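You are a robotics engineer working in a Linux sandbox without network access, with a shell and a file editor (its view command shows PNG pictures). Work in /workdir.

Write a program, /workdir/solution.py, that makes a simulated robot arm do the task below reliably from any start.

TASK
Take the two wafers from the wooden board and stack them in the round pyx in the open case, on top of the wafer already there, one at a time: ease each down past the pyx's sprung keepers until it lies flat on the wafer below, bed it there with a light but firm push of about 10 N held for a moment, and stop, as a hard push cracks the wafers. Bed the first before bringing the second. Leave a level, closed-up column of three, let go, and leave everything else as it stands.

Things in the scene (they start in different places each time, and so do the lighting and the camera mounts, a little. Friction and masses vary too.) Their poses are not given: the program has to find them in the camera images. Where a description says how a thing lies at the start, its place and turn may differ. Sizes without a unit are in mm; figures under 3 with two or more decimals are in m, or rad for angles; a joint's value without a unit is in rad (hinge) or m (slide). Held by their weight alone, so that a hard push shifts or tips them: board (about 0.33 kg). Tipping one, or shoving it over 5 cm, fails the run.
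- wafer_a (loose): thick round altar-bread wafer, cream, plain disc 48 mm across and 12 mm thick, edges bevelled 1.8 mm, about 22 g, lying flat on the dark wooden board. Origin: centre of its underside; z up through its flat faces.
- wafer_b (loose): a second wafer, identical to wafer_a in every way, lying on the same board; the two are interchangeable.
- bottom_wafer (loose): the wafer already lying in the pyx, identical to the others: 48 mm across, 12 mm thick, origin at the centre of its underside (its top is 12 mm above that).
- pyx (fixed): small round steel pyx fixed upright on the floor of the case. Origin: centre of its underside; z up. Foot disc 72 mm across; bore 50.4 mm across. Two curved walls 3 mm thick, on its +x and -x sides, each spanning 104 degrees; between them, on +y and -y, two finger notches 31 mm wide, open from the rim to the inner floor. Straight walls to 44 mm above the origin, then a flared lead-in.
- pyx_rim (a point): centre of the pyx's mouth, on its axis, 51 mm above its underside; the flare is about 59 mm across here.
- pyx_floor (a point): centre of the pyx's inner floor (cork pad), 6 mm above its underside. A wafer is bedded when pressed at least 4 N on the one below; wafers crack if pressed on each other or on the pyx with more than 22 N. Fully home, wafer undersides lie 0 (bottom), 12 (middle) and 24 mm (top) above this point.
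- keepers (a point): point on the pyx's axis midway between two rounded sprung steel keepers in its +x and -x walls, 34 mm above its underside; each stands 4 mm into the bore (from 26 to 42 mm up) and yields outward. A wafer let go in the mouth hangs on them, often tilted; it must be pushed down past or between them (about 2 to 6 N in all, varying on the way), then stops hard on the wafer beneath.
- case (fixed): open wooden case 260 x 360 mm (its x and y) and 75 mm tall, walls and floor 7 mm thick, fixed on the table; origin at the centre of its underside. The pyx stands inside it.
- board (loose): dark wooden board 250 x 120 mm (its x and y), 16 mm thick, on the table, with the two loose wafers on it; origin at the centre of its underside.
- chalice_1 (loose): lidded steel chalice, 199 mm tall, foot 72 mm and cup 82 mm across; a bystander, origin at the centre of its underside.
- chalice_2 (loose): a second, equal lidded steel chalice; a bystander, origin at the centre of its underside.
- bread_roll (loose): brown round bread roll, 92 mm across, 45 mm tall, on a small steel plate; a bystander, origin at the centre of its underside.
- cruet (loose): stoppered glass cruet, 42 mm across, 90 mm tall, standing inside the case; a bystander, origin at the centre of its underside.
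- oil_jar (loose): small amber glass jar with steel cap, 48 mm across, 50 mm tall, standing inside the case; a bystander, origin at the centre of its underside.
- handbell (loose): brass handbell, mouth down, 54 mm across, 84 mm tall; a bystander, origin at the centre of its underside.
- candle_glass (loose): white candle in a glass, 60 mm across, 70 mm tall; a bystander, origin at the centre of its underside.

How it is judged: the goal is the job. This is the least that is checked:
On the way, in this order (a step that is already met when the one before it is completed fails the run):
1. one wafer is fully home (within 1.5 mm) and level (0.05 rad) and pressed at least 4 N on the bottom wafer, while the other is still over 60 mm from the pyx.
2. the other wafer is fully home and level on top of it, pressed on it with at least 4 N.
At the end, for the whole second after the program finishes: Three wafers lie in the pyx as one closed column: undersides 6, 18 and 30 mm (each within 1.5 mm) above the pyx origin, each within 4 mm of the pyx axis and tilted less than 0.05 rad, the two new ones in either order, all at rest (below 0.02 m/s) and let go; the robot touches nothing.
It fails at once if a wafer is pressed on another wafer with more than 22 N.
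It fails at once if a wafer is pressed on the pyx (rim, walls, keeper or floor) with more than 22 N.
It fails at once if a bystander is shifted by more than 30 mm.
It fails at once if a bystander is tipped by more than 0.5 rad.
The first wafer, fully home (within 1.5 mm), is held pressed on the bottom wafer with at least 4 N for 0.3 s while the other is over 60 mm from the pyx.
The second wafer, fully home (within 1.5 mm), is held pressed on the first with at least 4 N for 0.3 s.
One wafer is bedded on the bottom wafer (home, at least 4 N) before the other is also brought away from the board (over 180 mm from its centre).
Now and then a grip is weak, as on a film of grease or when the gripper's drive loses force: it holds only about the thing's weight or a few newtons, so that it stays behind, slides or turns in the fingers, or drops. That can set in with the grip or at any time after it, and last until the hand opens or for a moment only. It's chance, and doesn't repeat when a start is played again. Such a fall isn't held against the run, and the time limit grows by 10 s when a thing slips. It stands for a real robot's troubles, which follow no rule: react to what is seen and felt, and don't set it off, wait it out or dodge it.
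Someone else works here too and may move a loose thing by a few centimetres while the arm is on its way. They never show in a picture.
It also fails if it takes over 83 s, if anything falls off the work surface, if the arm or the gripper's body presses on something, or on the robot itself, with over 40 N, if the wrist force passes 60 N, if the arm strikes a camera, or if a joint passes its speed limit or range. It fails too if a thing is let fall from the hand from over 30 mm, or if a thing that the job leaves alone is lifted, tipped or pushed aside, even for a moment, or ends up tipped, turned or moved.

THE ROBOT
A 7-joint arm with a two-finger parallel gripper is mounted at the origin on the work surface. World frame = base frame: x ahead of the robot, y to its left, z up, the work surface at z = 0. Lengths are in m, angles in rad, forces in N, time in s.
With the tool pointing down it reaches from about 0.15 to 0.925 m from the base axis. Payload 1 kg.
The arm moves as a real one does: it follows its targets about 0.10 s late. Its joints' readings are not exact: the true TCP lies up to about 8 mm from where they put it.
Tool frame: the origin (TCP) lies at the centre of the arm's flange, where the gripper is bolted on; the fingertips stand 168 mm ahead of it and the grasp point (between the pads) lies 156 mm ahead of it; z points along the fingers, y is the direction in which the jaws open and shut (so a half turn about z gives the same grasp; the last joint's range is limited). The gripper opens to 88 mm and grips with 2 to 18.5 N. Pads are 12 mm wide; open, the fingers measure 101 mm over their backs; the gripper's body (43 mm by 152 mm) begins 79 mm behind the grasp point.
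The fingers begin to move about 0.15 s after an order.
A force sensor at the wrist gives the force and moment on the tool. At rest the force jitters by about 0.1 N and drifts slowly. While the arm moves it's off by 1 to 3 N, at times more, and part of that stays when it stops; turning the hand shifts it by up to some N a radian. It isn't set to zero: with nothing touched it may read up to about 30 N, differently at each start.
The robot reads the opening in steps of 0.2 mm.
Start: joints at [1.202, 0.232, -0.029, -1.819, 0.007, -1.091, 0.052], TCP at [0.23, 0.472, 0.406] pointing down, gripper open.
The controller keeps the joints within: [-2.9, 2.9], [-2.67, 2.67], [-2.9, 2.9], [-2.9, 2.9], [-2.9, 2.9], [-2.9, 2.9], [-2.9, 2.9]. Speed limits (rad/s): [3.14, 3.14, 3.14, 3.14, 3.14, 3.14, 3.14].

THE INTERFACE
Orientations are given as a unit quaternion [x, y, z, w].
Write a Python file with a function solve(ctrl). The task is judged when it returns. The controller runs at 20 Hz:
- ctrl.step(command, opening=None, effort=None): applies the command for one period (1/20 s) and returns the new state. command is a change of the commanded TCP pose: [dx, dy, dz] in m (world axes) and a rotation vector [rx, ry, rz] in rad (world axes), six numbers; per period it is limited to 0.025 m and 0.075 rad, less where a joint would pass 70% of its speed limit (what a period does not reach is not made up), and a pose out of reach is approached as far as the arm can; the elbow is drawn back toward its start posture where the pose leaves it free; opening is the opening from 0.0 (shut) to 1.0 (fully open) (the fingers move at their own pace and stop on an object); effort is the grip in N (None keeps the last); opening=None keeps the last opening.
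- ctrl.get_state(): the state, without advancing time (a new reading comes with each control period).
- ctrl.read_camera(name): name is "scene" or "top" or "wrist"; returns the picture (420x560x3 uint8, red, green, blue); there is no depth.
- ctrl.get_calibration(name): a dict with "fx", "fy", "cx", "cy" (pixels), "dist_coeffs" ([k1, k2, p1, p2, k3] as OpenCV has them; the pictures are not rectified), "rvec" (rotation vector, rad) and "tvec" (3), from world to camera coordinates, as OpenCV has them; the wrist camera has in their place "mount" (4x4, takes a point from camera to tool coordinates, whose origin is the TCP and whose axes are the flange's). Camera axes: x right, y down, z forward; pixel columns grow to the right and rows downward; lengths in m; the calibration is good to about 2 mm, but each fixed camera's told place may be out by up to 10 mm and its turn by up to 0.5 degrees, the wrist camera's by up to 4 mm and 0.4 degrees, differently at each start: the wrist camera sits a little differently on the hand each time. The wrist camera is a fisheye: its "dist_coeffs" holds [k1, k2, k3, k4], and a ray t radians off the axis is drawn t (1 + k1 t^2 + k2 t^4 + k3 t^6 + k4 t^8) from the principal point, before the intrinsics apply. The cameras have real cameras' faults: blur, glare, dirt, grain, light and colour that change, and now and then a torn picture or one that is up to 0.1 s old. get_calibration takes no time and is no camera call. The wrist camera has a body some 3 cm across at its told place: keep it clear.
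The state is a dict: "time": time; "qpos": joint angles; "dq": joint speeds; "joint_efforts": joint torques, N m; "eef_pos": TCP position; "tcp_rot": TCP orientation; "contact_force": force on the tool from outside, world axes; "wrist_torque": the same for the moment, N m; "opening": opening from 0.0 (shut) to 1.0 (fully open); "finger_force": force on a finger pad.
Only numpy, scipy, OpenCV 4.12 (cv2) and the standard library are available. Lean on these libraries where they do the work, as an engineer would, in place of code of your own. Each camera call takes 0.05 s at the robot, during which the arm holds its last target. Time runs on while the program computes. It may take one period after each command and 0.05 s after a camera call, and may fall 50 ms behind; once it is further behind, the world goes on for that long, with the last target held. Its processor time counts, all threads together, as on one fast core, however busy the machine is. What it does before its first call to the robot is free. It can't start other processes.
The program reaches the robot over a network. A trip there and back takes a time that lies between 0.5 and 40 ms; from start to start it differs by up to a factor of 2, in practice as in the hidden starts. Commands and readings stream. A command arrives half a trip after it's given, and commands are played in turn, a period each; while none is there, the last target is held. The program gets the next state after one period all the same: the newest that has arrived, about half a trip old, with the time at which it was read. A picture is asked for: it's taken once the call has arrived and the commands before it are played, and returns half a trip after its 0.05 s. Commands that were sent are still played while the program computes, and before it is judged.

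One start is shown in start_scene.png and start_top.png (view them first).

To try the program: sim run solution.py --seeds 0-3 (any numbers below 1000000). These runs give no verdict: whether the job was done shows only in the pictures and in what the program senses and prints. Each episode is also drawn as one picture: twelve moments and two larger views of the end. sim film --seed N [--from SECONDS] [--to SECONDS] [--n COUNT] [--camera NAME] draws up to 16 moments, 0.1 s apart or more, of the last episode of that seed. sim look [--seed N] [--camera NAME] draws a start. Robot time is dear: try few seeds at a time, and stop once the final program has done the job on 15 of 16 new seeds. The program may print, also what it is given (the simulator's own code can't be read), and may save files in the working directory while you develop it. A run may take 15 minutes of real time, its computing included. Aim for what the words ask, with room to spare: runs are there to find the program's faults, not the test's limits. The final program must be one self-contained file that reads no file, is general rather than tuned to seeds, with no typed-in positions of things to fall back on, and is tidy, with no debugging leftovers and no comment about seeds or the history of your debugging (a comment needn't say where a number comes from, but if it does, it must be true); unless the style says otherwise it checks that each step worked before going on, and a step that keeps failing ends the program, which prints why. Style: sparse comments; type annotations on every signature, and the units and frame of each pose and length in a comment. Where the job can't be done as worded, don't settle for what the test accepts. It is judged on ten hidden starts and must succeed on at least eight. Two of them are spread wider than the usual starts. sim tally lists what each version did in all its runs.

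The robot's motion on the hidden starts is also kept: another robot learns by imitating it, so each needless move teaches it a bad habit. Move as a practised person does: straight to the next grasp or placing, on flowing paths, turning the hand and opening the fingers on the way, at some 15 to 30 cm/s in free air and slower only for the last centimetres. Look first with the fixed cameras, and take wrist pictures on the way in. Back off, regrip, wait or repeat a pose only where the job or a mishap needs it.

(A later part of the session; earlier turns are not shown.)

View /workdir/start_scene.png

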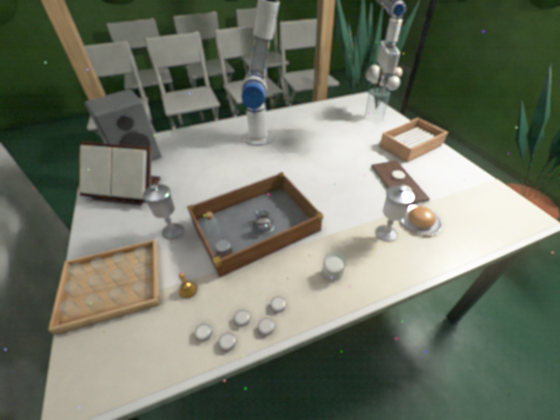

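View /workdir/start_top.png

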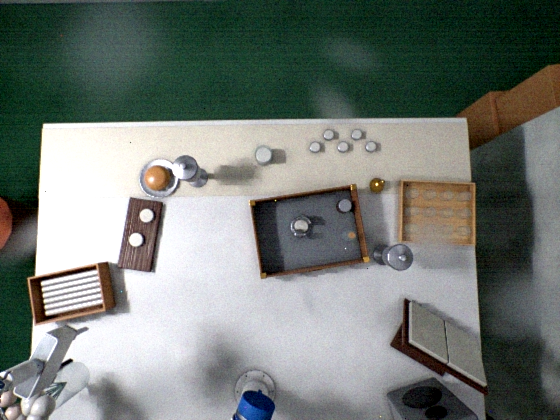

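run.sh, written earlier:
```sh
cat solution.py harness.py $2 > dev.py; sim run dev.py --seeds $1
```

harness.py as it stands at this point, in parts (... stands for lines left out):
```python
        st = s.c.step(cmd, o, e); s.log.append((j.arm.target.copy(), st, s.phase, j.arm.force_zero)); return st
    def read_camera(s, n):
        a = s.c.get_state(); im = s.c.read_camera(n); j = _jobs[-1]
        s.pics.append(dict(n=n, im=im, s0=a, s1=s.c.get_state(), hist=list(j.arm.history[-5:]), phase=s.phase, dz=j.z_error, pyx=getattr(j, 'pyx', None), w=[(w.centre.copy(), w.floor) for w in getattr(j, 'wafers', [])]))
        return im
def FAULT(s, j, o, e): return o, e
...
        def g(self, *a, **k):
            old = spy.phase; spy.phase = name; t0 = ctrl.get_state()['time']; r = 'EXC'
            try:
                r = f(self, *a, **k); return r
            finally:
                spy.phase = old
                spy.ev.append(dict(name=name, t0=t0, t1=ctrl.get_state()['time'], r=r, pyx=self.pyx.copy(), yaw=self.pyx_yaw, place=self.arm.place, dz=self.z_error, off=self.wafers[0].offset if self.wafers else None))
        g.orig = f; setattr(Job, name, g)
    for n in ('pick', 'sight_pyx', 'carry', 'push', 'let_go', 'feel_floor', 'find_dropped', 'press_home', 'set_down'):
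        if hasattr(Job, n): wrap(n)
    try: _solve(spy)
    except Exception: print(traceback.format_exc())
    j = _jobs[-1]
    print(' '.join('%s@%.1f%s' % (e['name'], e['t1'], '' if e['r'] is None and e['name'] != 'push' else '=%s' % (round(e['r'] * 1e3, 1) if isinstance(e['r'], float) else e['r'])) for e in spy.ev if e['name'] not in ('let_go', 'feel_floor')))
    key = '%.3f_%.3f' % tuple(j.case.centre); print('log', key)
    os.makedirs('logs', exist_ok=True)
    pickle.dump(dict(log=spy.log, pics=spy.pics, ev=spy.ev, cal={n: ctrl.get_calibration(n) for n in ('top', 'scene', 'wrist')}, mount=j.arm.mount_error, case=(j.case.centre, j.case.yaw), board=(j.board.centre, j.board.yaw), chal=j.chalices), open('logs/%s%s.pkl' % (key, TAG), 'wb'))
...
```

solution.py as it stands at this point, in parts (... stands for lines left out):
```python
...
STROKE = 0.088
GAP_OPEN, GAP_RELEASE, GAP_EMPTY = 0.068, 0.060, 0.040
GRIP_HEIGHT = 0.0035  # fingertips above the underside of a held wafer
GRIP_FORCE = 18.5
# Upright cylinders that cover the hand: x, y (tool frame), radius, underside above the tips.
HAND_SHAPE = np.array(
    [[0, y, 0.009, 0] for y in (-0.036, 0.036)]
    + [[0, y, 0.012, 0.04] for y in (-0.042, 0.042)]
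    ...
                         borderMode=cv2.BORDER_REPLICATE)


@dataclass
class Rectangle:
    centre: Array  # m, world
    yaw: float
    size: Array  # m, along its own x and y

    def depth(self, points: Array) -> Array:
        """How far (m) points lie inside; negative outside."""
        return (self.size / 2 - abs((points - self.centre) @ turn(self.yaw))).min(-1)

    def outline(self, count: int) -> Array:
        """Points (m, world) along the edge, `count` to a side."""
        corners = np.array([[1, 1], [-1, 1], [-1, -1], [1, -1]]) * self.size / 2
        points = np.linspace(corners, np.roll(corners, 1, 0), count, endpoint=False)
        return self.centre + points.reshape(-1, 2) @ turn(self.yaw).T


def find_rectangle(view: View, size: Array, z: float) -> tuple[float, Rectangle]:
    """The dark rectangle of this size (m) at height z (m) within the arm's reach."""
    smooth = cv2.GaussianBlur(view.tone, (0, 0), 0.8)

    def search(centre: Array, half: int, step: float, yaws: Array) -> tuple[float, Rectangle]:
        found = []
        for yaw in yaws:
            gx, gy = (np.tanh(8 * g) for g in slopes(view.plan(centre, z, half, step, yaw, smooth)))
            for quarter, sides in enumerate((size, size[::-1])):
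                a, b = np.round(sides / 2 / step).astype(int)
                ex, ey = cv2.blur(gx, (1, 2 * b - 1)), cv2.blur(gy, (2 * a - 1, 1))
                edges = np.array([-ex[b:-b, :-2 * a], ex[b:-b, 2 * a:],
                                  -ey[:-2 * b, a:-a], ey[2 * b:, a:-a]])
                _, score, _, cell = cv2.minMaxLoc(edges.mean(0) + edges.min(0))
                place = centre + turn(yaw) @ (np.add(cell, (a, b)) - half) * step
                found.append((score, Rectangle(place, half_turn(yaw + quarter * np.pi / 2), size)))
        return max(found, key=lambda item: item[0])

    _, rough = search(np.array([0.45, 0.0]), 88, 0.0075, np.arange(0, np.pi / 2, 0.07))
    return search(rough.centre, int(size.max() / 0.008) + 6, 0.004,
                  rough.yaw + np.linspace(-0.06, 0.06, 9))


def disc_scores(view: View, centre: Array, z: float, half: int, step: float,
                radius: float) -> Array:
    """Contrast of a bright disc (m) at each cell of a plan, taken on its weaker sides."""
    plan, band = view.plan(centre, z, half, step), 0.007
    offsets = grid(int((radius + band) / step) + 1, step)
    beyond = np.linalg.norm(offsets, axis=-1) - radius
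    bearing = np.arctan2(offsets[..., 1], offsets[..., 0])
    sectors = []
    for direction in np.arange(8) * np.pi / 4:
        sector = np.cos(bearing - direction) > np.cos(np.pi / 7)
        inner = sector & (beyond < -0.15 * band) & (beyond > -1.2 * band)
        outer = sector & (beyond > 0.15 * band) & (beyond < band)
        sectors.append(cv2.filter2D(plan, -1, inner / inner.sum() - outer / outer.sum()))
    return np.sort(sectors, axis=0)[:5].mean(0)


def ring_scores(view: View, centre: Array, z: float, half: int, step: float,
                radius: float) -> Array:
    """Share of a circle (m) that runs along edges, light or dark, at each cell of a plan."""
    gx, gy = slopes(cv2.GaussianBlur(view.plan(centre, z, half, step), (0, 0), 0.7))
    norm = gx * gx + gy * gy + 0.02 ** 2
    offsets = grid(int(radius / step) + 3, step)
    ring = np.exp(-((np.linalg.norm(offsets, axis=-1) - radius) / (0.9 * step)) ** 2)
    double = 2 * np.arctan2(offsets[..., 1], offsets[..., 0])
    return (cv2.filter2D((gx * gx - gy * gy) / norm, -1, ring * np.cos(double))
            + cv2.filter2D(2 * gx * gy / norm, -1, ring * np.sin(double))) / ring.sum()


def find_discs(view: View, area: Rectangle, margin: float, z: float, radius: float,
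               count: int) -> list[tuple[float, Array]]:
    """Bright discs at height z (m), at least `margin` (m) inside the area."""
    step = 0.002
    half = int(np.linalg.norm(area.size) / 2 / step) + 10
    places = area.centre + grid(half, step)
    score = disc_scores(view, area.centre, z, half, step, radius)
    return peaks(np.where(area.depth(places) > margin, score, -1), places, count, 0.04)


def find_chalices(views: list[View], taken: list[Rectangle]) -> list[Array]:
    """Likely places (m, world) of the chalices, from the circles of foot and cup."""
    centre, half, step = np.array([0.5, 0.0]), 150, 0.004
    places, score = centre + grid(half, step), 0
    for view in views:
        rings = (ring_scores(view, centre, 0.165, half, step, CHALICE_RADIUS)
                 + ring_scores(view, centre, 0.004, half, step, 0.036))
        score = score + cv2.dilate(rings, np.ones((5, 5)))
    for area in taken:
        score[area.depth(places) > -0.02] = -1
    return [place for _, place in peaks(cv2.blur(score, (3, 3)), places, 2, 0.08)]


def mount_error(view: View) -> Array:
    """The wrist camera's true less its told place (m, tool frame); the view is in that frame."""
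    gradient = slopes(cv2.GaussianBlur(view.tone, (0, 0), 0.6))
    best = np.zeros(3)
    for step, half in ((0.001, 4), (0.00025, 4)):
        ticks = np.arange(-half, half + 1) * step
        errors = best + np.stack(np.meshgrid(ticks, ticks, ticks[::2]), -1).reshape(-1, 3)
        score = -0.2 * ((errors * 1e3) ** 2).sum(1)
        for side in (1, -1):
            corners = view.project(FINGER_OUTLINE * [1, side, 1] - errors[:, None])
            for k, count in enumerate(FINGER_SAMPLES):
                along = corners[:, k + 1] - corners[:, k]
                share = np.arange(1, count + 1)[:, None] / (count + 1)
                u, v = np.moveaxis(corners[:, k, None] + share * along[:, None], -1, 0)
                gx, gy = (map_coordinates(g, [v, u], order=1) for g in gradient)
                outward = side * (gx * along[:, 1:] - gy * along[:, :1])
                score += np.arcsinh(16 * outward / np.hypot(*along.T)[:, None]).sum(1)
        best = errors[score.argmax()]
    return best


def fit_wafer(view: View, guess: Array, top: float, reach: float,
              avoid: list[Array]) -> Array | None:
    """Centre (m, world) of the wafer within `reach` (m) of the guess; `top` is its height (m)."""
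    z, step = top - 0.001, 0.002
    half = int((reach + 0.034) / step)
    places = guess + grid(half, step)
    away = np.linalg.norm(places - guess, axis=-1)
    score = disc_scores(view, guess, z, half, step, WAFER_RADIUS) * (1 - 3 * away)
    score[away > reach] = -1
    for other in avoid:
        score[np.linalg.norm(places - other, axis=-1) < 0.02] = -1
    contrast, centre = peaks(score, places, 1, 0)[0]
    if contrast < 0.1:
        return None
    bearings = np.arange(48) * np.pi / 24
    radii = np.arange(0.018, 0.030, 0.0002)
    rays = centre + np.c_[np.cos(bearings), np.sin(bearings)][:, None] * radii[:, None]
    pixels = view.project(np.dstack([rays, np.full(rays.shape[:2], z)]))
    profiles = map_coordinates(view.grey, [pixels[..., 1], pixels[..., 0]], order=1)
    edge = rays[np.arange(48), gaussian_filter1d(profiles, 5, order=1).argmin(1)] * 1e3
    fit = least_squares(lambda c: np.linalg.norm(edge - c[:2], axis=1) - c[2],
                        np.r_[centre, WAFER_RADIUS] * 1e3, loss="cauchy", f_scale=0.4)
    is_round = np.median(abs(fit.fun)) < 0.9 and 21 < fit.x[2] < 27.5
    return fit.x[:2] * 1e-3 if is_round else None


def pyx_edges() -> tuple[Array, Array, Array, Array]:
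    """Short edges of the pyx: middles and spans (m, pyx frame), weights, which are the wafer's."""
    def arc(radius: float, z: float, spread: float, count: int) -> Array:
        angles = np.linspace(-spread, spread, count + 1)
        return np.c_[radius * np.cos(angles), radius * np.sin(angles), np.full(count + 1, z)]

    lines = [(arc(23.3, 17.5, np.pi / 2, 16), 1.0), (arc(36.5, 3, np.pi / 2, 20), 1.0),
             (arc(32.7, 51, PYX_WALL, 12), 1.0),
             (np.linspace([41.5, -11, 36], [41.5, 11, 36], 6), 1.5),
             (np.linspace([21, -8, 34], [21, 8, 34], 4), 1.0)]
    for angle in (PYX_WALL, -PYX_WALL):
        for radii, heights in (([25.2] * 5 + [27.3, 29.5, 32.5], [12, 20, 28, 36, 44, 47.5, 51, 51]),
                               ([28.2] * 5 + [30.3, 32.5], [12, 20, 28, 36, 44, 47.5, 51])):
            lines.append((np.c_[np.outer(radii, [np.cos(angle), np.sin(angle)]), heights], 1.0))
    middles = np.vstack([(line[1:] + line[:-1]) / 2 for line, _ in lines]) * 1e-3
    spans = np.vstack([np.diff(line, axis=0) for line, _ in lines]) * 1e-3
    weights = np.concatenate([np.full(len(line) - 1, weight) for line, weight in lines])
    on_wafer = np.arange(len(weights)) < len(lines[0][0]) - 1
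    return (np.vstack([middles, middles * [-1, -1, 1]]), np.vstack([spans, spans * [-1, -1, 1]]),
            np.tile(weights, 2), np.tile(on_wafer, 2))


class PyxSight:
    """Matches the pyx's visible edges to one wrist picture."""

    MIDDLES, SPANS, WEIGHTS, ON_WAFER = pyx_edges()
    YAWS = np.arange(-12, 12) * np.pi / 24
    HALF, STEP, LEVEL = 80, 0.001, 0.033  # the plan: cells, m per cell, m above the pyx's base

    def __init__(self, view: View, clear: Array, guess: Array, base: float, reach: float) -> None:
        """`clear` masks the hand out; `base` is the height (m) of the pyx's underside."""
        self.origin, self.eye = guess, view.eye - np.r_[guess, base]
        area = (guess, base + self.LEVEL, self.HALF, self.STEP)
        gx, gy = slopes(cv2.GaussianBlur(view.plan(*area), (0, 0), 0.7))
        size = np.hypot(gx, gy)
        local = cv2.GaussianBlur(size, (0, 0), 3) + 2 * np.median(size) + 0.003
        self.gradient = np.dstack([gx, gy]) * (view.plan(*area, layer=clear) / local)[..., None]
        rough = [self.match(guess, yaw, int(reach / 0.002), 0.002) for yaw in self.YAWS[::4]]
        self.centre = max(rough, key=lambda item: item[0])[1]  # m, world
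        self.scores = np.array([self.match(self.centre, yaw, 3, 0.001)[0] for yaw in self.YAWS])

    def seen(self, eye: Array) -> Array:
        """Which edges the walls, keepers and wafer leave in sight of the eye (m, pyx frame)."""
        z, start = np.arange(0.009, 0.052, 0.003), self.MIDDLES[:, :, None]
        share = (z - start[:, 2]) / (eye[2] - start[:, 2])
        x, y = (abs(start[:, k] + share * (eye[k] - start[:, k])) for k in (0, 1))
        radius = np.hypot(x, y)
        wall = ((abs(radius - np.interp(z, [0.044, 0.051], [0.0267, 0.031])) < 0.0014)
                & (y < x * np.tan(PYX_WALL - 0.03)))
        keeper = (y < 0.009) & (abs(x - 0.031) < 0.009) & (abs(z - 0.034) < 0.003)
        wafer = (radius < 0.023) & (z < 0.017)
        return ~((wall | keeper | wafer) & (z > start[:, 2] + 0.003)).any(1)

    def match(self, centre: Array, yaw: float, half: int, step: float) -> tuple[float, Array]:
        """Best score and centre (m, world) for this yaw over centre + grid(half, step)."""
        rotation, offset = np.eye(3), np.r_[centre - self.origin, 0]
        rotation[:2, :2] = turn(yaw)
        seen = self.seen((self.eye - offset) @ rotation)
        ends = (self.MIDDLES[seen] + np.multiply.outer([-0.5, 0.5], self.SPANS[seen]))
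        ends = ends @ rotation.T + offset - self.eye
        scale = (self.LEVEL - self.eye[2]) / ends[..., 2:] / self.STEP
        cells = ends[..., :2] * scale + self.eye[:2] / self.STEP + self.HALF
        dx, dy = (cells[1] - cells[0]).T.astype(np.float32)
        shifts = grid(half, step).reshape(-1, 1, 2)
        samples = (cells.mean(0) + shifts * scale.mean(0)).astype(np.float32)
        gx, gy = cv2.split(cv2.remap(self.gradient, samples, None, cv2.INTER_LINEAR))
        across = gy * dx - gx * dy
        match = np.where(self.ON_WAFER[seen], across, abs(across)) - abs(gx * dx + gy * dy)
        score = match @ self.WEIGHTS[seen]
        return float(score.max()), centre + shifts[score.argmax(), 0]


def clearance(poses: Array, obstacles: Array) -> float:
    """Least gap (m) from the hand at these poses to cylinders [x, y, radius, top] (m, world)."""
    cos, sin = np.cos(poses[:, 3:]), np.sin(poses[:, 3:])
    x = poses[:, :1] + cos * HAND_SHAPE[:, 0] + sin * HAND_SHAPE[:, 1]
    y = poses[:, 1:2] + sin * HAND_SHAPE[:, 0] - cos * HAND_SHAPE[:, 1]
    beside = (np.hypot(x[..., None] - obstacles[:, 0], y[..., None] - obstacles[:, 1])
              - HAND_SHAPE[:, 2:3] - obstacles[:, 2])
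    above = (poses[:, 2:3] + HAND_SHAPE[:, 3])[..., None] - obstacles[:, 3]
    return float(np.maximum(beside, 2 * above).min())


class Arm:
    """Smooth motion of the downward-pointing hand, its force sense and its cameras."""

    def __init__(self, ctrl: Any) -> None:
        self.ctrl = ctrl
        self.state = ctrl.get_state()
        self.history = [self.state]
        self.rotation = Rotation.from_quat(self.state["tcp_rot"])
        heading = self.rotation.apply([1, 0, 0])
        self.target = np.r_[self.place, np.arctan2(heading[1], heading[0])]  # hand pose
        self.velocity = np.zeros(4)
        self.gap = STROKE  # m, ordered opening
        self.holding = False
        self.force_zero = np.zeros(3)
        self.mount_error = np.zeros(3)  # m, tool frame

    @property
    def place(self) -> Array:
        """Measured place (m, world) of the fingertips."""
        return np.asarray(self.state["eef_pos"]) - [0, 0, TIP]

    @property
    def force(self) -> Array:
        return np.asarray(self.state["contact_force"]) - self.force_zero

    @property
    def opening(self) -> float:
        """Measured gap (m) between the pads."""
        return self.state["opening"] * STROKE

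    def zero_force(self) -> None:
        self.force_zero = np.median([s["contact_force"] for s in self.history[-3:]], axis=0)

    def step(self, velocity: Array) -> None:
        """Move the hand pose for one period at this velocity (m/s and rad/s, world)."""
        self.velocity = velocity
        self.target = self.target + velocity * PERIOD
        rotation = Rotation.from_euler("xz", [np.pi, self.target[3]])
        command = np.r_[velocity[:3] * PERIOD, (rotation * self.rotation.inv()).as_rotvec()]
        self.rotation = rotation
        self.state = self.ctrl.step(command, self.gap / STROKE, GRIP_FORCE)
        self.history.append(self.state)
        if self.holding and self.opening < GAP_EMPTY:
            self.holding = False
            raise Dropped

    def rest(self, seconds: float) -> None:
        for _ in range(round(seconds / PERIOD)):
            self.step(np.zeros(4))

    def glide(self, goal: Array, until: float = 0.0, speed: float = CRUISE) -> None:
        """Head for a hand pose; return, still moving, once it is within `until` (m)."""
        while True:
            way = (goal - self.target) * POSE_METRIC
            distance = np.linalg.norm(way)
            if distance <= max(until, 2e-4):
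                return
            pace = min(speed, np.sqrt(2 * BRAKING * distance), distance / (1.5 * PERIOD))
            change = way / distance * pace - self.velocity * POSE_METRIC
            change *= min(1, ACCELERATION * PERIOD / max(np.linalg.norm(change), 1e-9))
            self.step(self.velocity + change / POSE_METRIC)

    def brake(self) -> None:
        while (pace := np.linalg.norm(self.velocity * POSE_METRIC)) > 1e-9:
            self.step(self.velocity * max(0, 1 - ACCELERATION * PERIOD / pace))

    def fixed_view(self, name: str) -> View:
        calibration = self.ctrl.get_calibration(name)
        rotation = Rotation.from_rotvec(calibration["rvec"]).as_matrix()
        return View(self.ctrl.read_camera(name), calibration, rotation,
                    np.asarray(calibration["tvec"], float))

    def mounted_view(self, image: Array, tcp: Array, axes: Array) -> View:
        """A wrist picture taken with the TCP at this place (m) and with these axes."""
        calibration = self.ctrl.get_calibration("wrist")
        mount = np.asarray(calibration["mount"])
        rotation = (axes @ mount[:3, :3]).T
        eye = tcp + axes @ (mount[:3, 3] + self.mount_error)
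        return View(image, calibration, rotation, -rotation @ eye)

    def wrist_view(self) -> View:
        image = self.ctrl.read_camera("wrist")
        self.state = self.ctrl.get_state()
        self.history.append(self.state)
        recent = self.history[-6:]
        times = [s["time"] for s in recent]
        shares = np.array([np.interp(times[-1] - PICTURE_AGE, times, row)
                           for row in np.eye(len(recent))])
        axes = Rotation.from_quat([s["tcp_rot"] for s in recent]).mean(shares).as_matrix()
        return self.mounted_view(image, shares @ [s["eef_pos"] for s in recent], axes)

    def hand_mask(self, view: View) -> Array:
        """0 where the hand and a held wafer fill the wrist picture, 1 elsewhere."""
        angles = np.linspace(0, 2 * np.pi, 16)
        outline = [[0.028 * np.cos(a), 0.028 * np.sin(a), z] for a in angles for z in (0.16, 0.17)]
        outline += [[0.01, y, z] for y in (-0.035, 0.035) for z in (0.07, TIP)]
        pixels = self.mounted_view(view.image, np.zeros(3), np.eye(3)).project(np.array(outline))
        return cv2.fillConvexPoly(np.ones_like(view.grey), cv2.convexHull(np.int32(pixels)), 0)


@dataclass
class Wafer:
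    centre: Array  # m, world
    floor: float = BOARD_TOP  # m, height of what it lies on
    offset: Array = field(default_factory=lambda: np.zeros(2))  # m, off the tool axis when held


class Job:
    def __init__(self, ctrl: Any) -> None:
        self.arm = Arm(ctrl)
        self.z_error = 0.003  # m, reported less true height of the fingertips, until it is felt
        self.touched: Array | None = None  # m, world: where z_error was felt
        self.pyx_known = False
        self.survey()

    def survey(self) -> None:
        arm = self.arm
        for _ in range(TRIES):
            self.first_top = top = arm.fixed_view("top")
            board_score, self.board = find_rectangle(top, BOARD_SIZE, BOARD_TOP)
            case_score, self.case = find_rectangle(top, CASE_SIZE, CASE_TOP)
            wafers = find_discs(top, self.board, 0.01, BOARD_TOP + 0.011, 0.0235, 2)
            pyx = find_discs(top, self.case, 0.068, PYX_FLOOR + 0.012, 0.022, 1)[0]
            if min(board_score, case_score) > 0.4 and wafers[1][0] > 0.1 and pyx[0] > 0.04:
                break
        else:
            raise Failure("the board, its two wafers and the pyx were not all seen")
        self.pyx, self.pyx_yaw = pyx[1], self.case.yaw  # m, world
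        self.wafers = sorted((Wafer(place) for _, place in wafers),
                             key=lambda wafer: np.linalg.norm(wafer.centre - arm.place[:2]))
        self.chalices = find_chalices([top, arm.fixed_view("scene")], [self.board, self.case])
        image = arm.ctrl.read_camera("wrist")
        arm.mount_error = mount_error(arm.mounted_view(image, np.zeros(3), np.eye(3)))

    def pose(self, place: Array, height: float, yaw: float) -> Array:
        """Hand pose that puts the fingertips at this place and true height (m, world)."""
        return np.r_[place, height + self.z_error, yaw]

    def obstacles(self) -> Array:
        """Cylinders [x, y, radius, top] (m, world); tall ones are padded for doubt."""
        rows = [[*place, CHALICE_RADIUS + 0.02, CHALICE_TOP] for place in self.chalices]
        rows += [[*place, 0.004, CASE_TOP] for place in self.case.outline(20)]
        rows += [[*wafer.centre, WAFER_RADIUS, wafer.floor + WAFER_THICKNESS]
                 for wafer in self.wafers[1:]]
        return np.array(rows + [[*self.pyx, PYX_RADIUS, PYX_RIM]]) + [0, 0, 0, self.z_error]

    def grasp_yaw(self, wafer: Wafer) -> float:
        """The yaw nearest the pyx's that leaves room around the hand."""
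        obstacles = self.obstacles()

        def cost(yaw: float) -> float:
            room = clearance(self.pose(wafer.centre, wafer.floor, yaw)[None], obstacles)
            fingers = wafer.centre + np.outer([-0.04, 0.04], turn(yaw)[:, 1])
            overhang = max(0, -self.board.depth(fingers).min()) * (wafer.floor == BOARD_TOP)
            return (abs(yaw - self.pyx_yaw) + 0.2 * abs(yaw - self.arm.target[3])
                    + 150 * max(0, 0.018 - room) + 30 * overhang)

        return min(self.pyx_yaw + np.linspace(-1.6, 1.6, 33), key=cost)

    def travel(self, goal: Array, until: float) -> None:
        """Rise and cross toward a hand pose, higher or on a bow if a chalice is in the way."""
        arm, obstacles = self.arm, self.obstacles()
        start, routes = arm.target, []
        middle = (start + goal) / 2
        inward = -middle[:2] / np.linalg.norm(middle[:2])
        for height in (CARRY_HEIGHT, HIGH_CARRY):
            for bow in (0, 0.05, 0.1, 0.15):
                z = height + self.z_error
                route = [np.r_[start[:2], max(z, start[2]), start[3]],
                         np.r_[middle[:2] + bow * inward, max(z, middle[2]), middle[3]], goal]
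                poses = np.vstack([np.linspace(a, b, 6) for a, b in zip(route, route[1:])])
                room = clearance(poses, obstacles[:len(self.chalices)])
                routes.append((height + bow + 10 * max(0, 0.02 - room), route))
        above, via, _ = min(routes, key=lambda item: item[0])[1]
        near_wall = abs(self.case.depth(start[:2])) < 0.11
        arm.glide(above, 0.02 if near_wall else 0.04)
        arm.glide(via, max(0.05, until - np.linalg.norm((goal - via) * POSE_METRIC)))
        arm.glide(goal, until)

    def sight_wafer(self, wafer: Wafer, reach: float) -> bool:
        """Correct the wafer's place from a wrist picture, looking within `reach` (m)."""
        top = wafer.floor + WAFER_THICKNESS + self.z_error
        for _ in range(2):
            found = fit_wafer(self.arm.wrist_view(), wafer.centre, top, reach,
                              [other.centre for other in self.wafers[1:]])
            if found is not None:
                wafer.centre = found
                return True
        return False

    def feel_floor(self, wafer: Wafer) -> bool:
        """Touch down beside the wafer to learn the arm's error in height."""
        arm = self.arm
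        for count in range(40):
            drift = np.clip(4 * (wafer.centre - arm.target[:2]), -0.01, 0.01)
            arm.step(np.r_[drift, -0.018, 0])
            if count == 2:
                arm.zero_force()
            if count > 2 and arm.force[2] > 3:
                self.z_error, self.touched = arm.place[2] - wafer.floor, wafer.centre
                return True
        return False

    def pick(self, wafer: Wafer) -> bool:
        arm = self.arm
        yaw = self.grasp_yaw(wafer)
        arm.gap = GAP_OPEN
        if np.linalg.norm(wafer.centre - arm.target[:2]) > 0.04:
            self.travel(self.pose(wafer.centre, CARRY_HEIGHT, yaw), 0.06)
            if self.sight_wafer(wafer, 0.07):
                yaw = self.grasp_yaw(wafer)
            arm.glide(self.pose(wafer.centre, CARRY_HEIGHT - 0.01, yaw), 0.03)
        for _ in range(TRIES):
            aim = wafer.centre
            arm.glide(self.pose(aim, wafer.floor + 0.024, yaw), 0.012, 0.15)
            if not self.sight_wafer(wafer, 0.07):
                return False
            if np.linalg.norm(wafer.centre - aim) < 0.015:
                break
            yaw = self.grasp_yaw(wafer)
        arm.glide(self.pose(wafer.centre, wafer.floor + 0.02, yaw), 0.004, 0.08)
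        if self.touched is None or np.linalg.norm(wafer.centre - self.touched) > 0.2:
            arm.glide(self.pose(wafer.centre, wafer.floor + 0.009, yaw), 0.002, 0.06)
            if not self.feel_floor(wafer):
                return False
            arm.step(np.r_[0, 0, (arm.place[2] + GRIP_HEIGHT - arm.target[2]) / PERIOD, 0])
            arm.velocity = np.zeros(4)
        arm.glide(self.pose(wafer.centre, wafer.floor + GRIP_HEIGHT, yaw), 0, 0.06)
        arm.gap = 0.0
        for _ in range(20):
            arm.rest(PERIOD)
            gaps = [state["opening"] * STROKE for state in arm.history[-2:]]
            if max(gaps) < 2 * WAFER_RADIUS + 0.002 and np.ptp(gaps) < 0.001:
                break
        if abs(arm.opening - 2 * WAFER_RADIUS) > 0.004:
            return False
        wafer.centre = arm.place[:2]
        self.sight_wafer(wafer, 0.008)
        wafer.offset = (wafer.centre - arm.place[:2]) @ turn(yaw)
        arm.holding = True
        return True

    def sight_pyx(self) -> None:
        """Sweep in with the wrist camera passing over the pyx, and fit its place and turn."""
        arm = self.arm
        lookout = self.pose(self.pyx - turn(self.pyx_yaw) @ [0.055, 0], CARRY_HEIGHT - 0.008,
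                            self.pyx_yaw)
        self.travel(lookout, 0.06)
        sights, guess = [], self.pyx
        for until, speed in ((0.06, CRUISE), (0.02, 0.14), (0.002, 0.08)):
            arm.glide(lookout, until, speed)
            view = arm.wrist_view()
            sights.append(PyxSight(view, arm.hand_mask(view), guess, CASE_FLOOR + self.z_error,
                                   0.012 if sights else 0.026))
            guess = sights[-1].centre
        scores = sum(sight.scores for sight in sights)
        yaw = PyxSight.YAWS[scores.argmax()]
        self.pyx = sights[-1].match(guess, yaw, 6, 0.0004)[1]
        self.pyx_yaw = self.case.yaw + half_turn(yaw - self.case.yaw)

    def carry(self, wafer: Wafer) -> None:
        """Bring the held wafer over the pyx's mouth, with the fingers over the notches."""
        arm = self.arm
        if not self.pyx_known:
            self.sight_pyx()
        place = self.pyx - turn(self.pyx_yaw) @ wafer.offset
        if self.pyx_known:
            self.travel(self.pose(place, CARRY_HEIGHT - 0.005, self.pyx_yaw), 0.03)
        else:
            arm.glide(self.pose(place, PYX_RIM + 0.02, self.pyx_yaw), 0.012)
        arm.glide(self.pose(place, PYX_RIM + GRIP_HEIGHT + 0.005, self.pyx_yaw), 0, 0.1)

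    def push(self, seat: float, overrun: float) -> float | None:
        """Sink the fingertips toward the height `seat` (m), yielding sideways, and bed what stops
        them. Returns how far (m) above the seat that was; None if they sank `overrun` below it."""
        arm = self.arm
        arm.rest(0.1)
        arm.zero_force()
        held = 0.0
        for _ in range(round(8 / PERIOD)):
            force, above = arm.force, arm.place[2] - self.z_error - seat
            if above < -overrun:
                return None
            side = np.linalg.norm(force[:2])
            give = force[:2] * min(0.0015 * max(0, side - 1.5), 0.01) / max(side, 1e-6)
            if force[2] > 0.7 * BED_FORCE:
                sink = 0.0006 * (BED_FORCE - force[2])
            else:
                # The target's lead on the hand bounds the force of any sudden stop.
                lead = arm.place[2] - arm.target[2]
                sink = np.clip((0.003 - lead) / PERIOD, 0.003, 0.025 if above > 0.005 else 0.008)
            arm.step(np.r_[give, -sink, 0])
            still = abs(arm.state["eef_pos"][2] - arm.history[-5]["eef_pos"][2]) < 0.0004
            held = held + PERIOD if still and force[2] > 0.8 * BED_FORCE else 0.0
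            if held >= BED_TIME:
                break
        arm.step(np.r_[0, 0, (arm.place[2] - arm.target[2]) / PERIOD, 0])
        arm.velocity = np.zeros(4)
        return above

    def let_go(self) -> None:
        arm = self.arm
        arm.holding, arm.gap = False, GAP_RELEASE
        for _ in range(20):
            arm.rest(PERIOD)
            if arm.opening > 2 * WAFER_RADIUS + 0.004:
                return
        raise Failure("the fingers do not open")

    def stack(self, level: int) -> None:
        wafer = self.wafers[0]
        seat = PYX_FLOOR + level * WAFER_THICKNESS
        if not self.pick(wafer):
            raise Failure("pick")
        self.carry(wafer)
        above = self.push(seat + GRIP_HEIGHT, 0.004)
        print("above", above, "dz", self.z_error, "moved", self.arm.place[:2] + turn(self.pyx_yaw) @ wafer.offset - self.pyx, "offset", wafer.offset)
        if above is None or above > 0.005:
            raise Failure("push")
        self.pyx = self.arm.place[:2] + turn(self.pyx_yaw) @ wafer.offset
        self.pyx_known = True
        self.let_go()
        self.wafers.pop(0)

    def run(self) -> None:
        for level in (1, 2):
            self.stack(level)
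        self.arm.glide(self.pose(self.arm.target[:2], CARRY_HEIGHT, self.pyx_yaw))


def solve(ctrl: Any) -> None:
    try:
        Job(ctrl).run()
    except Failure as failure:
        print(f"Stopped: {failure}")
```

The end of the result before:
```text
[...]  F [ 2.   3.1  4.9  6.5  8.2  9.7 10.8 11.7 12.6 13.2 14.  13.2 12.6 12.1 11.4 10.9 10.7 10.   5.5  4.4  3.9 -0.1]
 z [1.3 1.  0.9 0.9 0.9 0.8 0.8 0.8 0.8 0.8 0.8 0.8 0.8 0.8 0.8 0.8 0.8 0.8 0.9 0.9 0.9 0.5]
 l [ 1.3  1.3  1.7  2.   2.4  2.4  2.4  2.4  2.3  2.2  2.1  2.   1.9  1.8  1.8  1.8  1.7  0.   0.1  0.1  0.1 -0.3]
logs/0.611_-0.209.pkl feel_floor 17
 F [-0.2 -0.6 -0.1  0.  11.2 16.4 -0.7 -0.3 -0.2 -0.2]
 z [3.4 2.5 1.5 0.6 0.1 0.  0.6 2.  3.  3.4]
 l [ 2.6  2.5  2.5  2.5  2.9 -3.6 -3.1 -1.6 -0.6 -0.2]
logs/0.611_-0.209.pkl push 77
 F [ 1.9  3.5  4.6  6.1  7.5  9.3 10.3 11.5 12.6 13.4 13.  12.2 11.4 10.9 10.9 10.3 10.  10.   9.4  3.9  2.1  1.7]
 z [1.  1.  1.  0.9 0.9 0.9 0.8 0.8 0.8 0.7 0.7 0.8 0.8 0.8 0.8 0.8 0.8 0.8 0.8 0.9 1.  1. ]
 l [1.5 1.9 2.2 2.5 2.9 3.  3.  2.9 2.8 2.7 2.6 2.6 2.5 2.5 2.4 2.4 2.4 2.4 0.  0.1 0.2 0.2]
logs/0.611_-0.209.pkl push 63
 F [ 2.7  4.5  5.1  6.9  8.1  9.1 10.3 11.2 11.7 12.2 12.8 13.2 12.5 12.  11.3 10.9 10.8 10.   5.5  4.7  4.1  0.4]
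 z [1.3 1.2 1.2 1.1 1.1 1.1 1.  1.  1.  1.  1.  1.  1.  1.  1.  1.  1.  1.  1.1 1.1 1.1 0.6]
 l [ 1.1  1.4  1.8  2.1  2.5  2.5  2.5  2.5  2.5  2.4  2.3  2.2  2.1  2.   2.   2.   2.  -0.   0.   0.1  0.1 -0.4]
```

```bash
cd /workdir; python3 - <<'E'
s=open('solution.py').read()
a=s.index('@dataclass\nclass Wafer:')
s=s[:a]+'''@dataclass
class Wafer:
    centre: Array  # m, world
    floor: float = BOARD_TOP  # m, height of what it lies on
    offset: Array = field(default_factory=lambda: np.zeros(2))  # m, off the tool axis when held


@dataclass
class Stop:
    """How a push into the pyx ended."""

    above: float  # m, above the height it should stop at
    hard: bool  # it stopped dead and took the bedding force for the whole hold


class Job:
    def __init__(self, ctrl: Any) -> None:
        self.arm = Arm(ctrl)
        self.z_error = 0.0  # m, reported less true height of the fingertips, apart from the sag
        self.touched: Array | None = None  # m, world: where z_error was felt
        self.pyx_z_error = 0.0  # m, what adds to it at the pyx
        self.pyx_known = False
        self.survey()

    def survey(self) -> None:
        arm = self.arm
        for _ in range(TRIES):
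            self.first_top = top = arm.fixed_view("top")
            board_score, self.board = find_rectangle(top, BOARD_SIZE, BOARD_TOP)
            case_score, self.case = find_rectangle(top, CASE_SIZE, CASE_TOP)
            wafers = find_discs(top, self.board, 0.01, BOARD_TOP + 0.011, 0.0235, 2)
            pyx = find_discs(top, self.case, 0.068, PYX_FLOOR + 0.012, 0.022, 1)[0]
            if min(board_score, case_score) > 0.4 and wafers[1][0] > 0.1 and pyx[0] > 0.04:
                break
        else:
            raise Failure("the board, its two wafers and the pyx were not all seen")
        self.pyx, self.pyx_yaw = pyx[1], self.case.yaw  # m and rad, world
        self.wafers = sorted((Wafer(place) for _, place in wafers),
                             key=lambda wafer: np.linalg.norm(wafer.centre - arm.place[:2]))
        self.chalices = find_chalices([top, arm.fixed_view("scene")], [self.board, self.case])
        arm.mount_error = mount_error(arm.tool_view(arm.ctrl.read_camera("wrist")))

    def reported(self, place: Array, height: float) -> float:
        """The arm's reading (m) for a true height (m) at this place (m, world)."""
        return height + self.z_error + SAG * float(np.linalg.norm(place))

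    def pose(self, place: Array, height: float, yaw: float) -> Array:
        """Hand pose that puts the fingertips at this place and true height (m, world)."""
        return np.r_[place, self.reported(place, height), yaw]

    def rise(self, height: float, until: float = 0.0) -> None:
        """Go straight up to a true height (m), returning `until` (m) short of it."""
        here = self.arm.target
        if here[2] < self.reported(here[:2], height):
            self.arm.glide(self.pose(here[:2], height, here[3]), until)

    def chalice_cylinders(self) -> Array:
        """[x, y, radius, top] (m, world), padded for the fixed cameras' error."""
        return np.array([[*place, CHALICE_RADIUS + 0.02, CHALICE_TOP + 0.005]
                         for place in self.chalices])

    def grasp_yaw(self, wafer: Wafer) -> float:
        """The yaw nearest the pyx's that leaves room around the hand."""
        obstacles = np.vstack(
            [self.chalice_cylinders(), [*self.pyx, PYX_RADIUS, PYX_RIM]]
            + [[*place, 0.004, CASE_TOP] for place in self.case.outline(24)]
            + [[*other.centre, WAFER_RADIUS, other.floor + 0.012] for other in self.wafers[1:]])

        def cost(yaw: float) -> float:
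            room = clearance(np.r_[wafer.centre, wafer.floor, yaw][None], obstacles)
            fingers = wafer.centre + np.outer([-0.04, 0.04], turn(yaw)[:, 1])
            overhang = max(0, -self.board.depth(fingers).min()) * (wafer.floor == BOARD_TOP)
            return (abs(yaw - self.pyx_yaw) + 0.2 * abs(yaw - self.arm.target[3])
                    + 150 * max(0, 0.018 - room) + 30 * overhang)

        return min(self.pyx_yaw + np.linspace(-1.6, 1.6, 33), key=cost)

    def travel(self, goal: Array, until: float) -> None:
        """Rise and cross to within `until` (m) of a hand pose, bowing around any chalice."""
        arm, start, routes = self.arm, self.arm.target, []
        middle = (start + goal) / 2
        inward = -middle[:2] / np.linalg.norm(middle[:2])
        for height in (CARRY_HEIGHT, HIGH_CARRY):
            for bow in (0, 0.05, 0.1, 0.15):
                z = self.reported(middle[:2], height)
                route = [np.r_[start[:2], max(z, start[2]), start[3]],
                         np.r_[middle[:2] + bow * inward, max(z, middle[2]), middle[3]], goal]
                poses = np.vstack([np.linspace(a, b, 6) for a, b in zip(route, route[1:])])
                room = clearance(poses, self.chalice_cylinders())
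                routes.append((height + bow + 10 * max(0, 0.02 - room), route))
        above, via, _ = min(routes, key=lambda item: item[0])[1]
        near_wall = self.case.depth(start[:2]) > -0.11
        arm.glide(above, 0.02 if near_wall else 0.04)
        arm.glide(via, max(0.05, until - np.linalg.norm((goal - via) * POSE_METRIC)))
        arm.glide(goal, until)

    def sight_wafer(self, wafer: Wafer, reach: float) -> bool:
        """Correct the wafer's place from a wrist picture, looking within `reach` (m)."""
        top = self.reported(wafer.centre, wafer.floor + WAFER_THICKNESS)
        fit = fit_wafer if wafer.floor > 0 else fit_pale_wafer
        for _ in range(2):
            found = fit(self.arm.wrist_view(), wafer.centre, top, reach,
                        [other.centre for other in self.wafers[1:]])
            if found is not None:
                wafer.centre = found
                return True
        return False

    def feel_floor(self, wafer: Wafer) -> bool:
        """Touch down beside the wafer to learn the arm's error in height."""
        arm = self.arm
        for count in range(28):
            drift = np.clip(4 * (wafer.centre - arm.target[:2]), -0.01, 0.01)
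            arm.step(np.r_[drift, -0.013, 0])
            if count == 2:
                arm.zero_force()
            if count > 2 and arm.force[2] > 3:
                self.z_error += arm.place[2] - self.reported(wafer.centre, wafer.floor)
                self.touched = wafer.centre
                arm.ease(GRIP_HEIGHT)
                return True
        return False

    def pick(self, wafer: Wafer) -> bool:
        arm = self.arm
        yaw = self.grasp_yaw(wafer)
        arm.gap = GAP_OPEN
        self.travel(self.pose(wafer.centre, CARRY_HEIGHT, yaw), 0.06)
        if self.sight_wafer(wafer, 0.07):
            yaw = self.grasp_yaw(wafer)
        near_wall = self.case.depth(wafer.centre) > -0.08
        arm.glide(self.pose(wafer.centre, CARRY_HEIGHT - 0.01, yaw), 0.008 if near_wall else 0.03)
        for _ in range(TRIES):
            aim = wafer.centre
            arm.glide(self.pose(aim, wafer.floor + 0.024, yaw), 0.012, 0.15)
            if not self.sight_wafer(wafer, 0.07):
                return False
            if np.linalg.norm(wafer.centre - aim) < 0.012:
                break
            yaw = self.grasp_yaw(wafer)
        arm.glide(self.pose(wafer.centre, wafer.floor + 0.02, yaw), 0.004, 0.08)
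        if self.touched is None or np.linalg.norm(wafer.centre - self.touched) > 0.2:
            arm.glide(self.pose(wafer.centre, wafer.floor + 0.006, yaw), 0.002, 0.05)
            if not self.feel_floor(wafer):
                return False
        arm.glide(self.pose(wafer.centre, wafer.floor + GRIP_HEIGHT, yaw), 0, 0.06)
        arm.gap = 0.0
        for _ in range(20):
            arm.rest(PERIOD)
            gaps = [state["opening"] * STROKE for state in arm.history[-2:]]
            if max(gaps) < 2 * WAFER_RADIUS + 0.002 and np.ptp(gaps) < 0.001:
                break
        if abs(arm.opening - 2 * WAFER_RADIUS) > 0.004:
            self.touched = None
            return False
        wafer.offset = np.zeros(2)
        arm.holding = True
        return True

    def sits_level(self, wafer: Wafer, view: View) -> bool:
        """Check that the held wafer has not turned, and note where it is between the fingers."""
        top = GRIP_HEIGHT - WAFER_THICKNESS
        for _ in range(3):
            found = fit_wafer(self.arm.tool_view(view.image, True), np.zeros(2), -top, 0.008, [])
            if found is not None:
                wafer.offset = found
                return True
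            view = self.arm.wrist_view()
        return False

    def sight_pyx(self) -> View:
        """Sweep in with the wrist camera passing over the pyx, and fit its place and turn."""
        arm = self.arm
        lookout = self.pose(self.pyx - turn(self.pyx_yaw) @ [0.055, 0], CARRY_HEIGHT - 0.008,
                            self.pyx_yaw)
        self.travel(lookout, 0.06)
        sights, guess = [], self.pyx
        for until, speed in ((0.06, CRUISE), (0.02, 0.14), (0.002, 0.08)):
            arm.glide(lookout, until, speed)
            view = arm.wrist_view()
            sights.append(PyxSight(view, arm.hand_mask(view), guess,
                                   self.reported(guess, CASE_FLOOR), 0.012 if sights else 0.026))
            guess = sights[-1].centre
        scores = sum(sight.scores for sight in sights)
        yaw = PyxSight.YAWS[scores.argmax()]
        self.pyx = sights[-1].match(guess, yaw, 6, 0.0004)[1]
        self.pyx_yaw = self.case.yaw + half_turn(yaw - self.case.yaw)
        self.pyx_known = True
        return view

    def carry(self, wafer: Wafer) -> bool:
        """Bring the held wafer over the pyx's mouth, with the fingers over the notches."""
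        arm = self.arm
        if self.pyx_known:
            self.travel(self.pose(self.pyx, CARRY_HEIGHT - 0.005, self.pyx_yaw), 0.055)
            view, height, until = arm.wrist_view(), CARRY_HEIGHT - 0.012, 0.025
        else:
            view, height, until = self.sight_pyx(), PYX_RIM + 0.02, 0.012
        if not self.sits_level(wafer, view):
            return False
        place = self.pyx - turn(self.pyx_yaw) @ wafer.offset
        arm.glide(self.pose(place, height, self.pyx_yaw), until)
        arm.glide(self.pose(place, PYX_RIM + GRIP_HEIGHT + 0.004, self.pyx_yaw), 0, 0.1)
        return True

    def push(self, height: float) -> Stop:
        """Sink the fingertips toward a true height (m), yielding sideways; bed what stops them."""
        arm = self.arm
        arm.rest(0.1)
        arm.zero_force()
        seat = self.reported(arm.place[:2], height) + self.pyx_z_error
        held, forces, loaded_at = 0.0, [0.0, 0.0], arm.place[2]
        for _ in range(round(8 / PERIOD)):
            force, above = arm.force, arm.place[2] - seat
            if above < -0.004 or held >= BED_TIME:
                break
            coming = force[2] + 2 * (force[2] - forces[-2])
            forces.append(force[2])
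            if force[2] < 0.55 * BED_FORCE:
                loaded_at = arm.place[2]
            if above < 0.0035 or force[2] > 0.75 * BED_FORCE:
                sink = min(0.0007 * (BED_FORCE - coming), 0.007)
            else:
                sink = np.clip(0.003 * (BED_FORCE - force[2]), 0, 0.016)
            lead = arm.place[2] - arm.target[2]
            if force[2] > 1.25 * BED_FORCE or (above > 0.0035 and forces[-2] < 7.5 < force[2]):
                sink = min(sink, -0.4 * lead / PERIOD)
            side = np.linalg.norm(force[:2])
            give = force[:2] * min(0.0015 * max(0, side - 1.5), 0.01) / max(side, 1e-6)
            arm.step(np.r_[give, -sink, 0])
            still = abs(arm.state["eef_pos"][2] - arm.history[-5]["eef_pos"][2]) < 0.0003
            held = held + PERIOD if still and force[2] > 0.8 * BED_FORCE else 0.0
        hard = held >= BED_TIME and loaded_at - arm.place[2] < 0.0009
        arm.ease(0)
        return Stop(above, hard)

    def let_go(self) -> None:
        arm = self.arm
        arm.holding, arm.gap = False, GAP_RELEASE
        for _ in range(20):
            arm.rest(PERIOD)
            if arm.opening > 2 * WAFER_RADIUS + 0.004:
                return
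        raise Failure("the fingers do not open")

    def set_down(self, wafer: Wafer) -> None:
        """Lay a wafer that has turned in the fingers back where it was picked up."""
        yaw = self.grasp_yaw(wafer)
        self.travel(self.pose(wafer.centre, CARRY_HEIGHT, yaw), 0.01)
        self.arm.glide(self.pose(wafer.centre, wafer.floor + 0.03, yaw), 0, 0.15)
        self.push(wafer.floor + GRIP_HEIGHT + 0.003)
        self.let_go()

    def press_home(self, seat: float) -> bool:
        """Bed a wafer left in the pyx on `seat` (m, true height) with the shut fingertips.
        False if they find no wafer there."""
        arm = self.arm
        for aside in (0.0, 0.008, -0.008):
            self.rise(PYX_RIM + 0.018, 0.003)
            arm.gap = 0.0
            place = self.pyx + turn(self.pyx_yaw) @ [aside, 0]
            arm.glide(self.pose(place, PYX_RIM + 0.018, self.pyx_yaw))
            for _ in range(20):
                if arm.opening > 0.004:
                    arm.rest(PERIOD)
            arm.glide(self.pose(place, PYX_RIM + 0.012, self.pyx_yaw), 0, 0.05)
            stop = self.push(seat + WAFER_THICKNESS)
            if stop.above < -0.004:
                return False
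            if stop.hard and stop.above < self.tolerance():
                self.pyx_z_error += stop.above
                return True
        raise Failure("a wafer stays proud in the pyx under the bedding push")

    def tolerance(self) -> float:
        """Doubt (m) about the seat's height, which is less once a wafer has been bedded."""
        return 0.0025 if len(self.wafers) == 2 else 0.0012

    def spot_wafer(self, around: Array, reach: float) -> Wafer | None:
        """The stray wafer within `reach` (m) of a place (m, world), from a wrist picture."""
        view, step = self.arm.wrist_view(), 0.002
        half = int(reach / step)
        places = around + grid(half, step)
        floors = np.where(self.board.depth(places) > 0, BOARD_TOP,
                          np.where(self.case.depth(places) > 0, CASE_FLOOR, 0.0))
        score = np.zeros(floors.shape)
        for floor in np.unique(floors):
            area = (around, self.reported(around, floor + 0.011), half, step)
            level = (ring_scores(view, *area, WAFER_RADIUS)
                     + np.clip(disc_scores(view, *area, WAFER_RADIUS), -0.4, 0.2))
            score = np.where(floors == floor, level, score)
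        before = ring_scores(self.first_top, around, 0.03, half, step, WAFER_RADIUS - 0.002)
        score -= np.maximum(cv2.dilate(before, np.ones((15, 15))) - 0.4, 0) * (floors < BOARD_TOP)
        score -= 0.5 * np.linalg.norm(places - around, axis=-1)
        for other in [self.pyx] + [wafer.centre for wafer in self.wafers[1:]]:
            score[np.linalg.norm(places - other, axis=-1) < 0.035] = -1
        best = np.unravel_index(score.argmax(), score.shape)
        print("spot", [(round(s, 2), p.round(3)) for s, p in peaks(score, places, 3, 0.03)], floors[best])
        return Wafer(places[best], float(floors[best])) if score[best] > 0.4 else None

    def recover(self, seat: float) -> bool:
        """Find the wafer that is not in the fingers. True if it was in the pyx and is bedded."""
        arm = self.arm
        arm.brake()
        lost_at, arm.gap = arm.target[:2], GAP_OPEN
        if self.pyx_known and np.linalg.norm(lost_at - self.pyx) < 0.008:
            if self.press_home(seat):
                return True
            arm.gap = GAP_OPEN
        self.rise(CARRY_HEIGHT - 0.008)
        arm.rest(0.3)
        found = self.spot_wafer(lost_at, 0.2)
        if found is None and self.pyx_known and np.linalg.norm(lost_at - self.pyx) < 0.08:
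            if self.press_home(seat):
                return True
            arm.gap = GAP_OPEN
        for place in (lost_at, self.board.centre, self.case.centre):
            if found is None:
                lookout = place * (1 - 0.07 / np.linalg.norm(place))
                self.travel(self.pose(lookout, CHALICE_TOP + 0.015, arm.target[3]), 0)
                arm.rest(0.15)
                found = self.spot_wafer(place, 0.3)
        if found is None:
            raise Failure("the wafer that left the fingers is nowhere to be seen")
        self.wafers[0] = found
        return False

    def attempt(self, seat: float) -> bool:
        """One go at bedding the next wafer on `seat` (m, true height)."""
        arm, wafer = self.arm, self.wafers[0]
        if not arm.holding and not self.pick(wafer):
            return self.recover(seat)
        if not self.carry(wafer):
            self.set_down(wafer)
            return self.recover(seat)
        stop = self.push(seat + GRIP_HEIGHT)
        if seat + stop.above > PYX_RIM - 0.009:
            self.pyx_known = False
            return False
        bedded = stop.hard and abs(stop.above) < self.tolerance()
        if bedded:
            self.pyx_z_error += stop.above
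            self.pyx = arm.place[:2] + turn(self.pyx_yaw) @ wafer.offset
        self.let_go()
        return bedded or self.recover(seat)

    def stack(self, seat: float) -> None:
        for _ in range(TRIES):
            try:
                bedded = self.attempt(seat)
            except Dropped:
                bedded = self.recover(seat)
            if bedded:
                self.wafers.pop(0)
                return
        raise Failure(f"a wafer was not bedded in {TRIES} attempts")

    def run(self) -> None:
        for level in (1, 2):
            self.stack(PYX_FLOOR + level * WAFER_THICKNESS)
        self.rise(CARRY_HEIGHT)


def solve(ctrl: Any) -> None:
    try:
        Job(ctrl).run()
    except Failure as failure:
        print(f"Stopped: {failure}")
'''
s=s.replace('''GRIP_FORCE = 18.5
''','''GRIP_FORCE = 18.5
SAG = 0.008  # the hand hangs this much lower than reported, per m of reach
''')
s=s.replace('''    def brake(self)''','''    def ease(self, lift: float) -> None:
        """Take the load off: put the target `lift` (m) above where the hand is."""
        self.step(np.r_[0, 0, (self.place[2] + lift - self.target[2]) / PERIOD, 0])
        self.velocity = np.zeros(4)

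    def brake(self)''')
s=s.replace('''    def wrist_view(self)''','''    def tool_view(self, image: Array, upright: bool = False) -> View:
        """A wrist picture in the tool frame or, if upright, as from the hand pose [0, 0, 0, 0]."""
        if upright:
            return self.mounted_view(image, np.array([0, 0, TIP]), np.diag([1.0, -1.0, -1.0]))
        return self.mounted_view(image, np.zeros(3), np.eye(3))

    def wrist_view(self)''')
s=s.replace("self.mounted_view(view.image, np.zeros(3), np.eye(3)).project","self.tool_view(view.image).project")
s=s.replace('''def pyx_edges()''','''def fit_pale_wafer(view: View, guess: Array, top: float, reach: float,
                   avoid: list[Array]) -> Array | None:
    """As fit_wafer, for a wafer on the pale table, where only part of its outline shows."""
    centre = guess
    for step, within in ((0.002, reach), (0.0008, 0.004)):
        half = int((within + 0.03) / step)
        places = centre + grid(half, step)
        away = np.linalg.norm(places - centre, axis=-1)
        score = ring_scores(view, centre, top - 0.001, half, step, WAFER_RADIUS) - away
        score[away > within] = -1
        for other in avoid:
            score[np.linalg.norm(places - other, axis=-1) < 0.02] = -1
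        share, centre = peaks(score, places, 1, 0)[0]
        if share < 0.2:
            return None
    return centre


def pyx_edges()''')
open('solution.py','w').write(s)
h=open('harness.py').read()
h=h.replace("'find_dropped'","'recover'").replace("dz=j.z_error","dz=j.z_error+SAG*np.linalg.norm(j.arm.place[:2])").replace("dz=self.z_error","dz=self.z_error+SAG*np.linalg.norm(self.arm.place[:2])")
h=h.replace("r = f(self, *a, **k); return r","q = f(self, *a, **k); r = None if isinstance(q, View) else ('%.1f%s' % (q.above * 1e3, 'H' if q.hard else 's') if isinstance(q, Stop) else q); return q")
h=h.replace("print('log', key)","print('log', key, 'zerr %.1f' % (j.z_error * 1e3), 'weak', [round(l[1]['time'], 1) for l in spy.log if 0.5 < l[1]['finger_force'] < 14][::5], 'off', [(e['off'] * 1e3).round(1).tolist() for e in spy.ev if e['name'] == 'carry'])")
open('harness.py','w').write(h)
E
bash run.sh 4-11
```

```text
seed 4: ran (22.02 s, 0.28 s of it while the program computed)
  peaks (forces smoothed over 0.04 s; joint_speed as a share of its limit): {'wrist_N': 11.17, 'joint_speed': 0.22}
  printed:
    pick@4.1=True sight_pyx@6.3 carry@7.1=True push@10.9=-0.4H pick@14.6=True carry@17.0=True push@19.9=1.0H
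    log 0.561_-0.019 zerr 0.2 weak [3.7] off [[0.4, 0.8], [0.4, 0.7]]
seed 5: ran (21.73 s, 0.29 s of it while the program computed)
  peaks (forces smoothed over 0.04 s; joint_speed as a share of its limit): {'wrist_N': 10.46, 'joint_speed': 0.3}
  printed:
    pick@4.0=True sight_pyx@6.1 carry@7.1=True push@11.1=-0.4H pick@14.6=True carry@16.9=True push@19.6=0.8H
    log 0.487_-0.042 zerr 0.2 weak [3.5] off [[1.4, 0.3], [-0.0, 0.6]]
seed 6: ran (21.35 s, 0.28 s of it while the program computed)
  peaks (forces smoothed over 0.04 s; joint_speed as a share of its limit): {'wrist_N': 10.51, 'joint_speed': 0.19}
  printed:
    pick@4.1=True sight_pyx@6.2 carry@7.0=True push@10.9=0.0H pick@14.2=True carry@16.3=True push@19.2=0.5H
    log 0.568_-0.109 zerr 0.1 weak [3.7] off [[1.0, 0.7], [0.7, 0.6]]
seed 7: ran (21.2 s, 0.3 s of it while the program computed)
  peaks (forces smoothed over 0.04 s; joint_speed as a share of its limit): {'wrist_N': 10.63, 'joint_speed': 0.21}
  printed:
    pick@4.3=True sight_pyx@6.3 carry@7.0=True push@10.9=0.1H pick@14.2=True carry@16.3=True push@19.1=0.4H
    log 0.514_-0.180 zerr -0.1 weak [3.9] off [[0.5, 1.0], [0.8, 1.0]]
seed 8: ran (20.93 s, 0.22 s of it while the program computed)
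  peaks (forces smoothed over 0.04 s; joint_speed as a share of its limit): {'wrist_N': 10.65, 'joint_speed': 0.2}
  printed:
    pick@3.8=True sight_pyx@6.1 carry@6.7=True push@10.6=0.1H pick@13.9=True carry@16.1=True push@18.8=0.5H
    log 0.543_-0.100 zerr 0.0 weak [3.4] off [[-0.1, 0.7], [0.1, 0.5]]
seed 9: ran (22.39 s, 0.27 s of it while the program computed)
  peaks (forces smoothed over 0.04 s; joint_speed as a share of its limit): {'wrist_N': 11.37, 'joint_speed': 0.28}
  printed:
    pick@4.4=True sight_pyx@6.7 carry@7.6=True push@11.3=-0.3H pick@15.0=True carry@17.4=True push@20.3=0.6H
    log 0.463_-0.259 zerr 0.0 weak [3.9] off [[0.7, 0.7], [2.0, 0.5]]
seed 10: ran (21.2 s, 0.39 s of it while the program computed)
  peaks (forces smoothed over 0.04 s; joint_speed as a share of its limit): {'wrist_N': 10.91, 'joint_speed': 0.21}
  printed:
    pick@4.4=True sight_pyx@6.3 carry@7.1=True push@10.8=-0.2H pick@14.1=True carry@16.2=True push@19.1=0.6H
    log 0.518_-0.069 zerr 0.1 weak [3.9] off [[0.0, 0.9], [0.7, 1.1]]
seed 11: ran (21.01 s, 0.36 s of it while the program computed)
  peaks (forces smoothed over 0.04 s; joint_speed as a share of its limit): {'wrist_N': 10.76, 'joint_speed': 0.27}
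  printed:
    pick@4.4=True sight_pyx@6.3 carry@7.2=True push@11.0=-0.1H pick@14.1=True carry@16.0=True push@18.9=0.6H
    log 0.571_-0.138 zerr 0.1 weak [4.0] off [[0.9, 1.1], [0.7, 0.7]]
seed 4 drawn, picture: /workdir/pics/film_18_4.png
seed 5 drawn, picture: /workdir/pics/film_18_5.png
seed 6 drawn, picture: /workdir/pics/film_18_6.png
seed 7 drawn, picture: /workdir/pics/film_18_7.png
seed 8 drawn, picture: /workdir/pics/film_18_8.png
seed 9 drawn, picture: /workdir/pics/film_18_9.png
seed 10 drawn, picture: /workdir/pics/film_18_10.png
seed 11 drawn, picture: /workdir/pics/film_18_11.png
8 run
```

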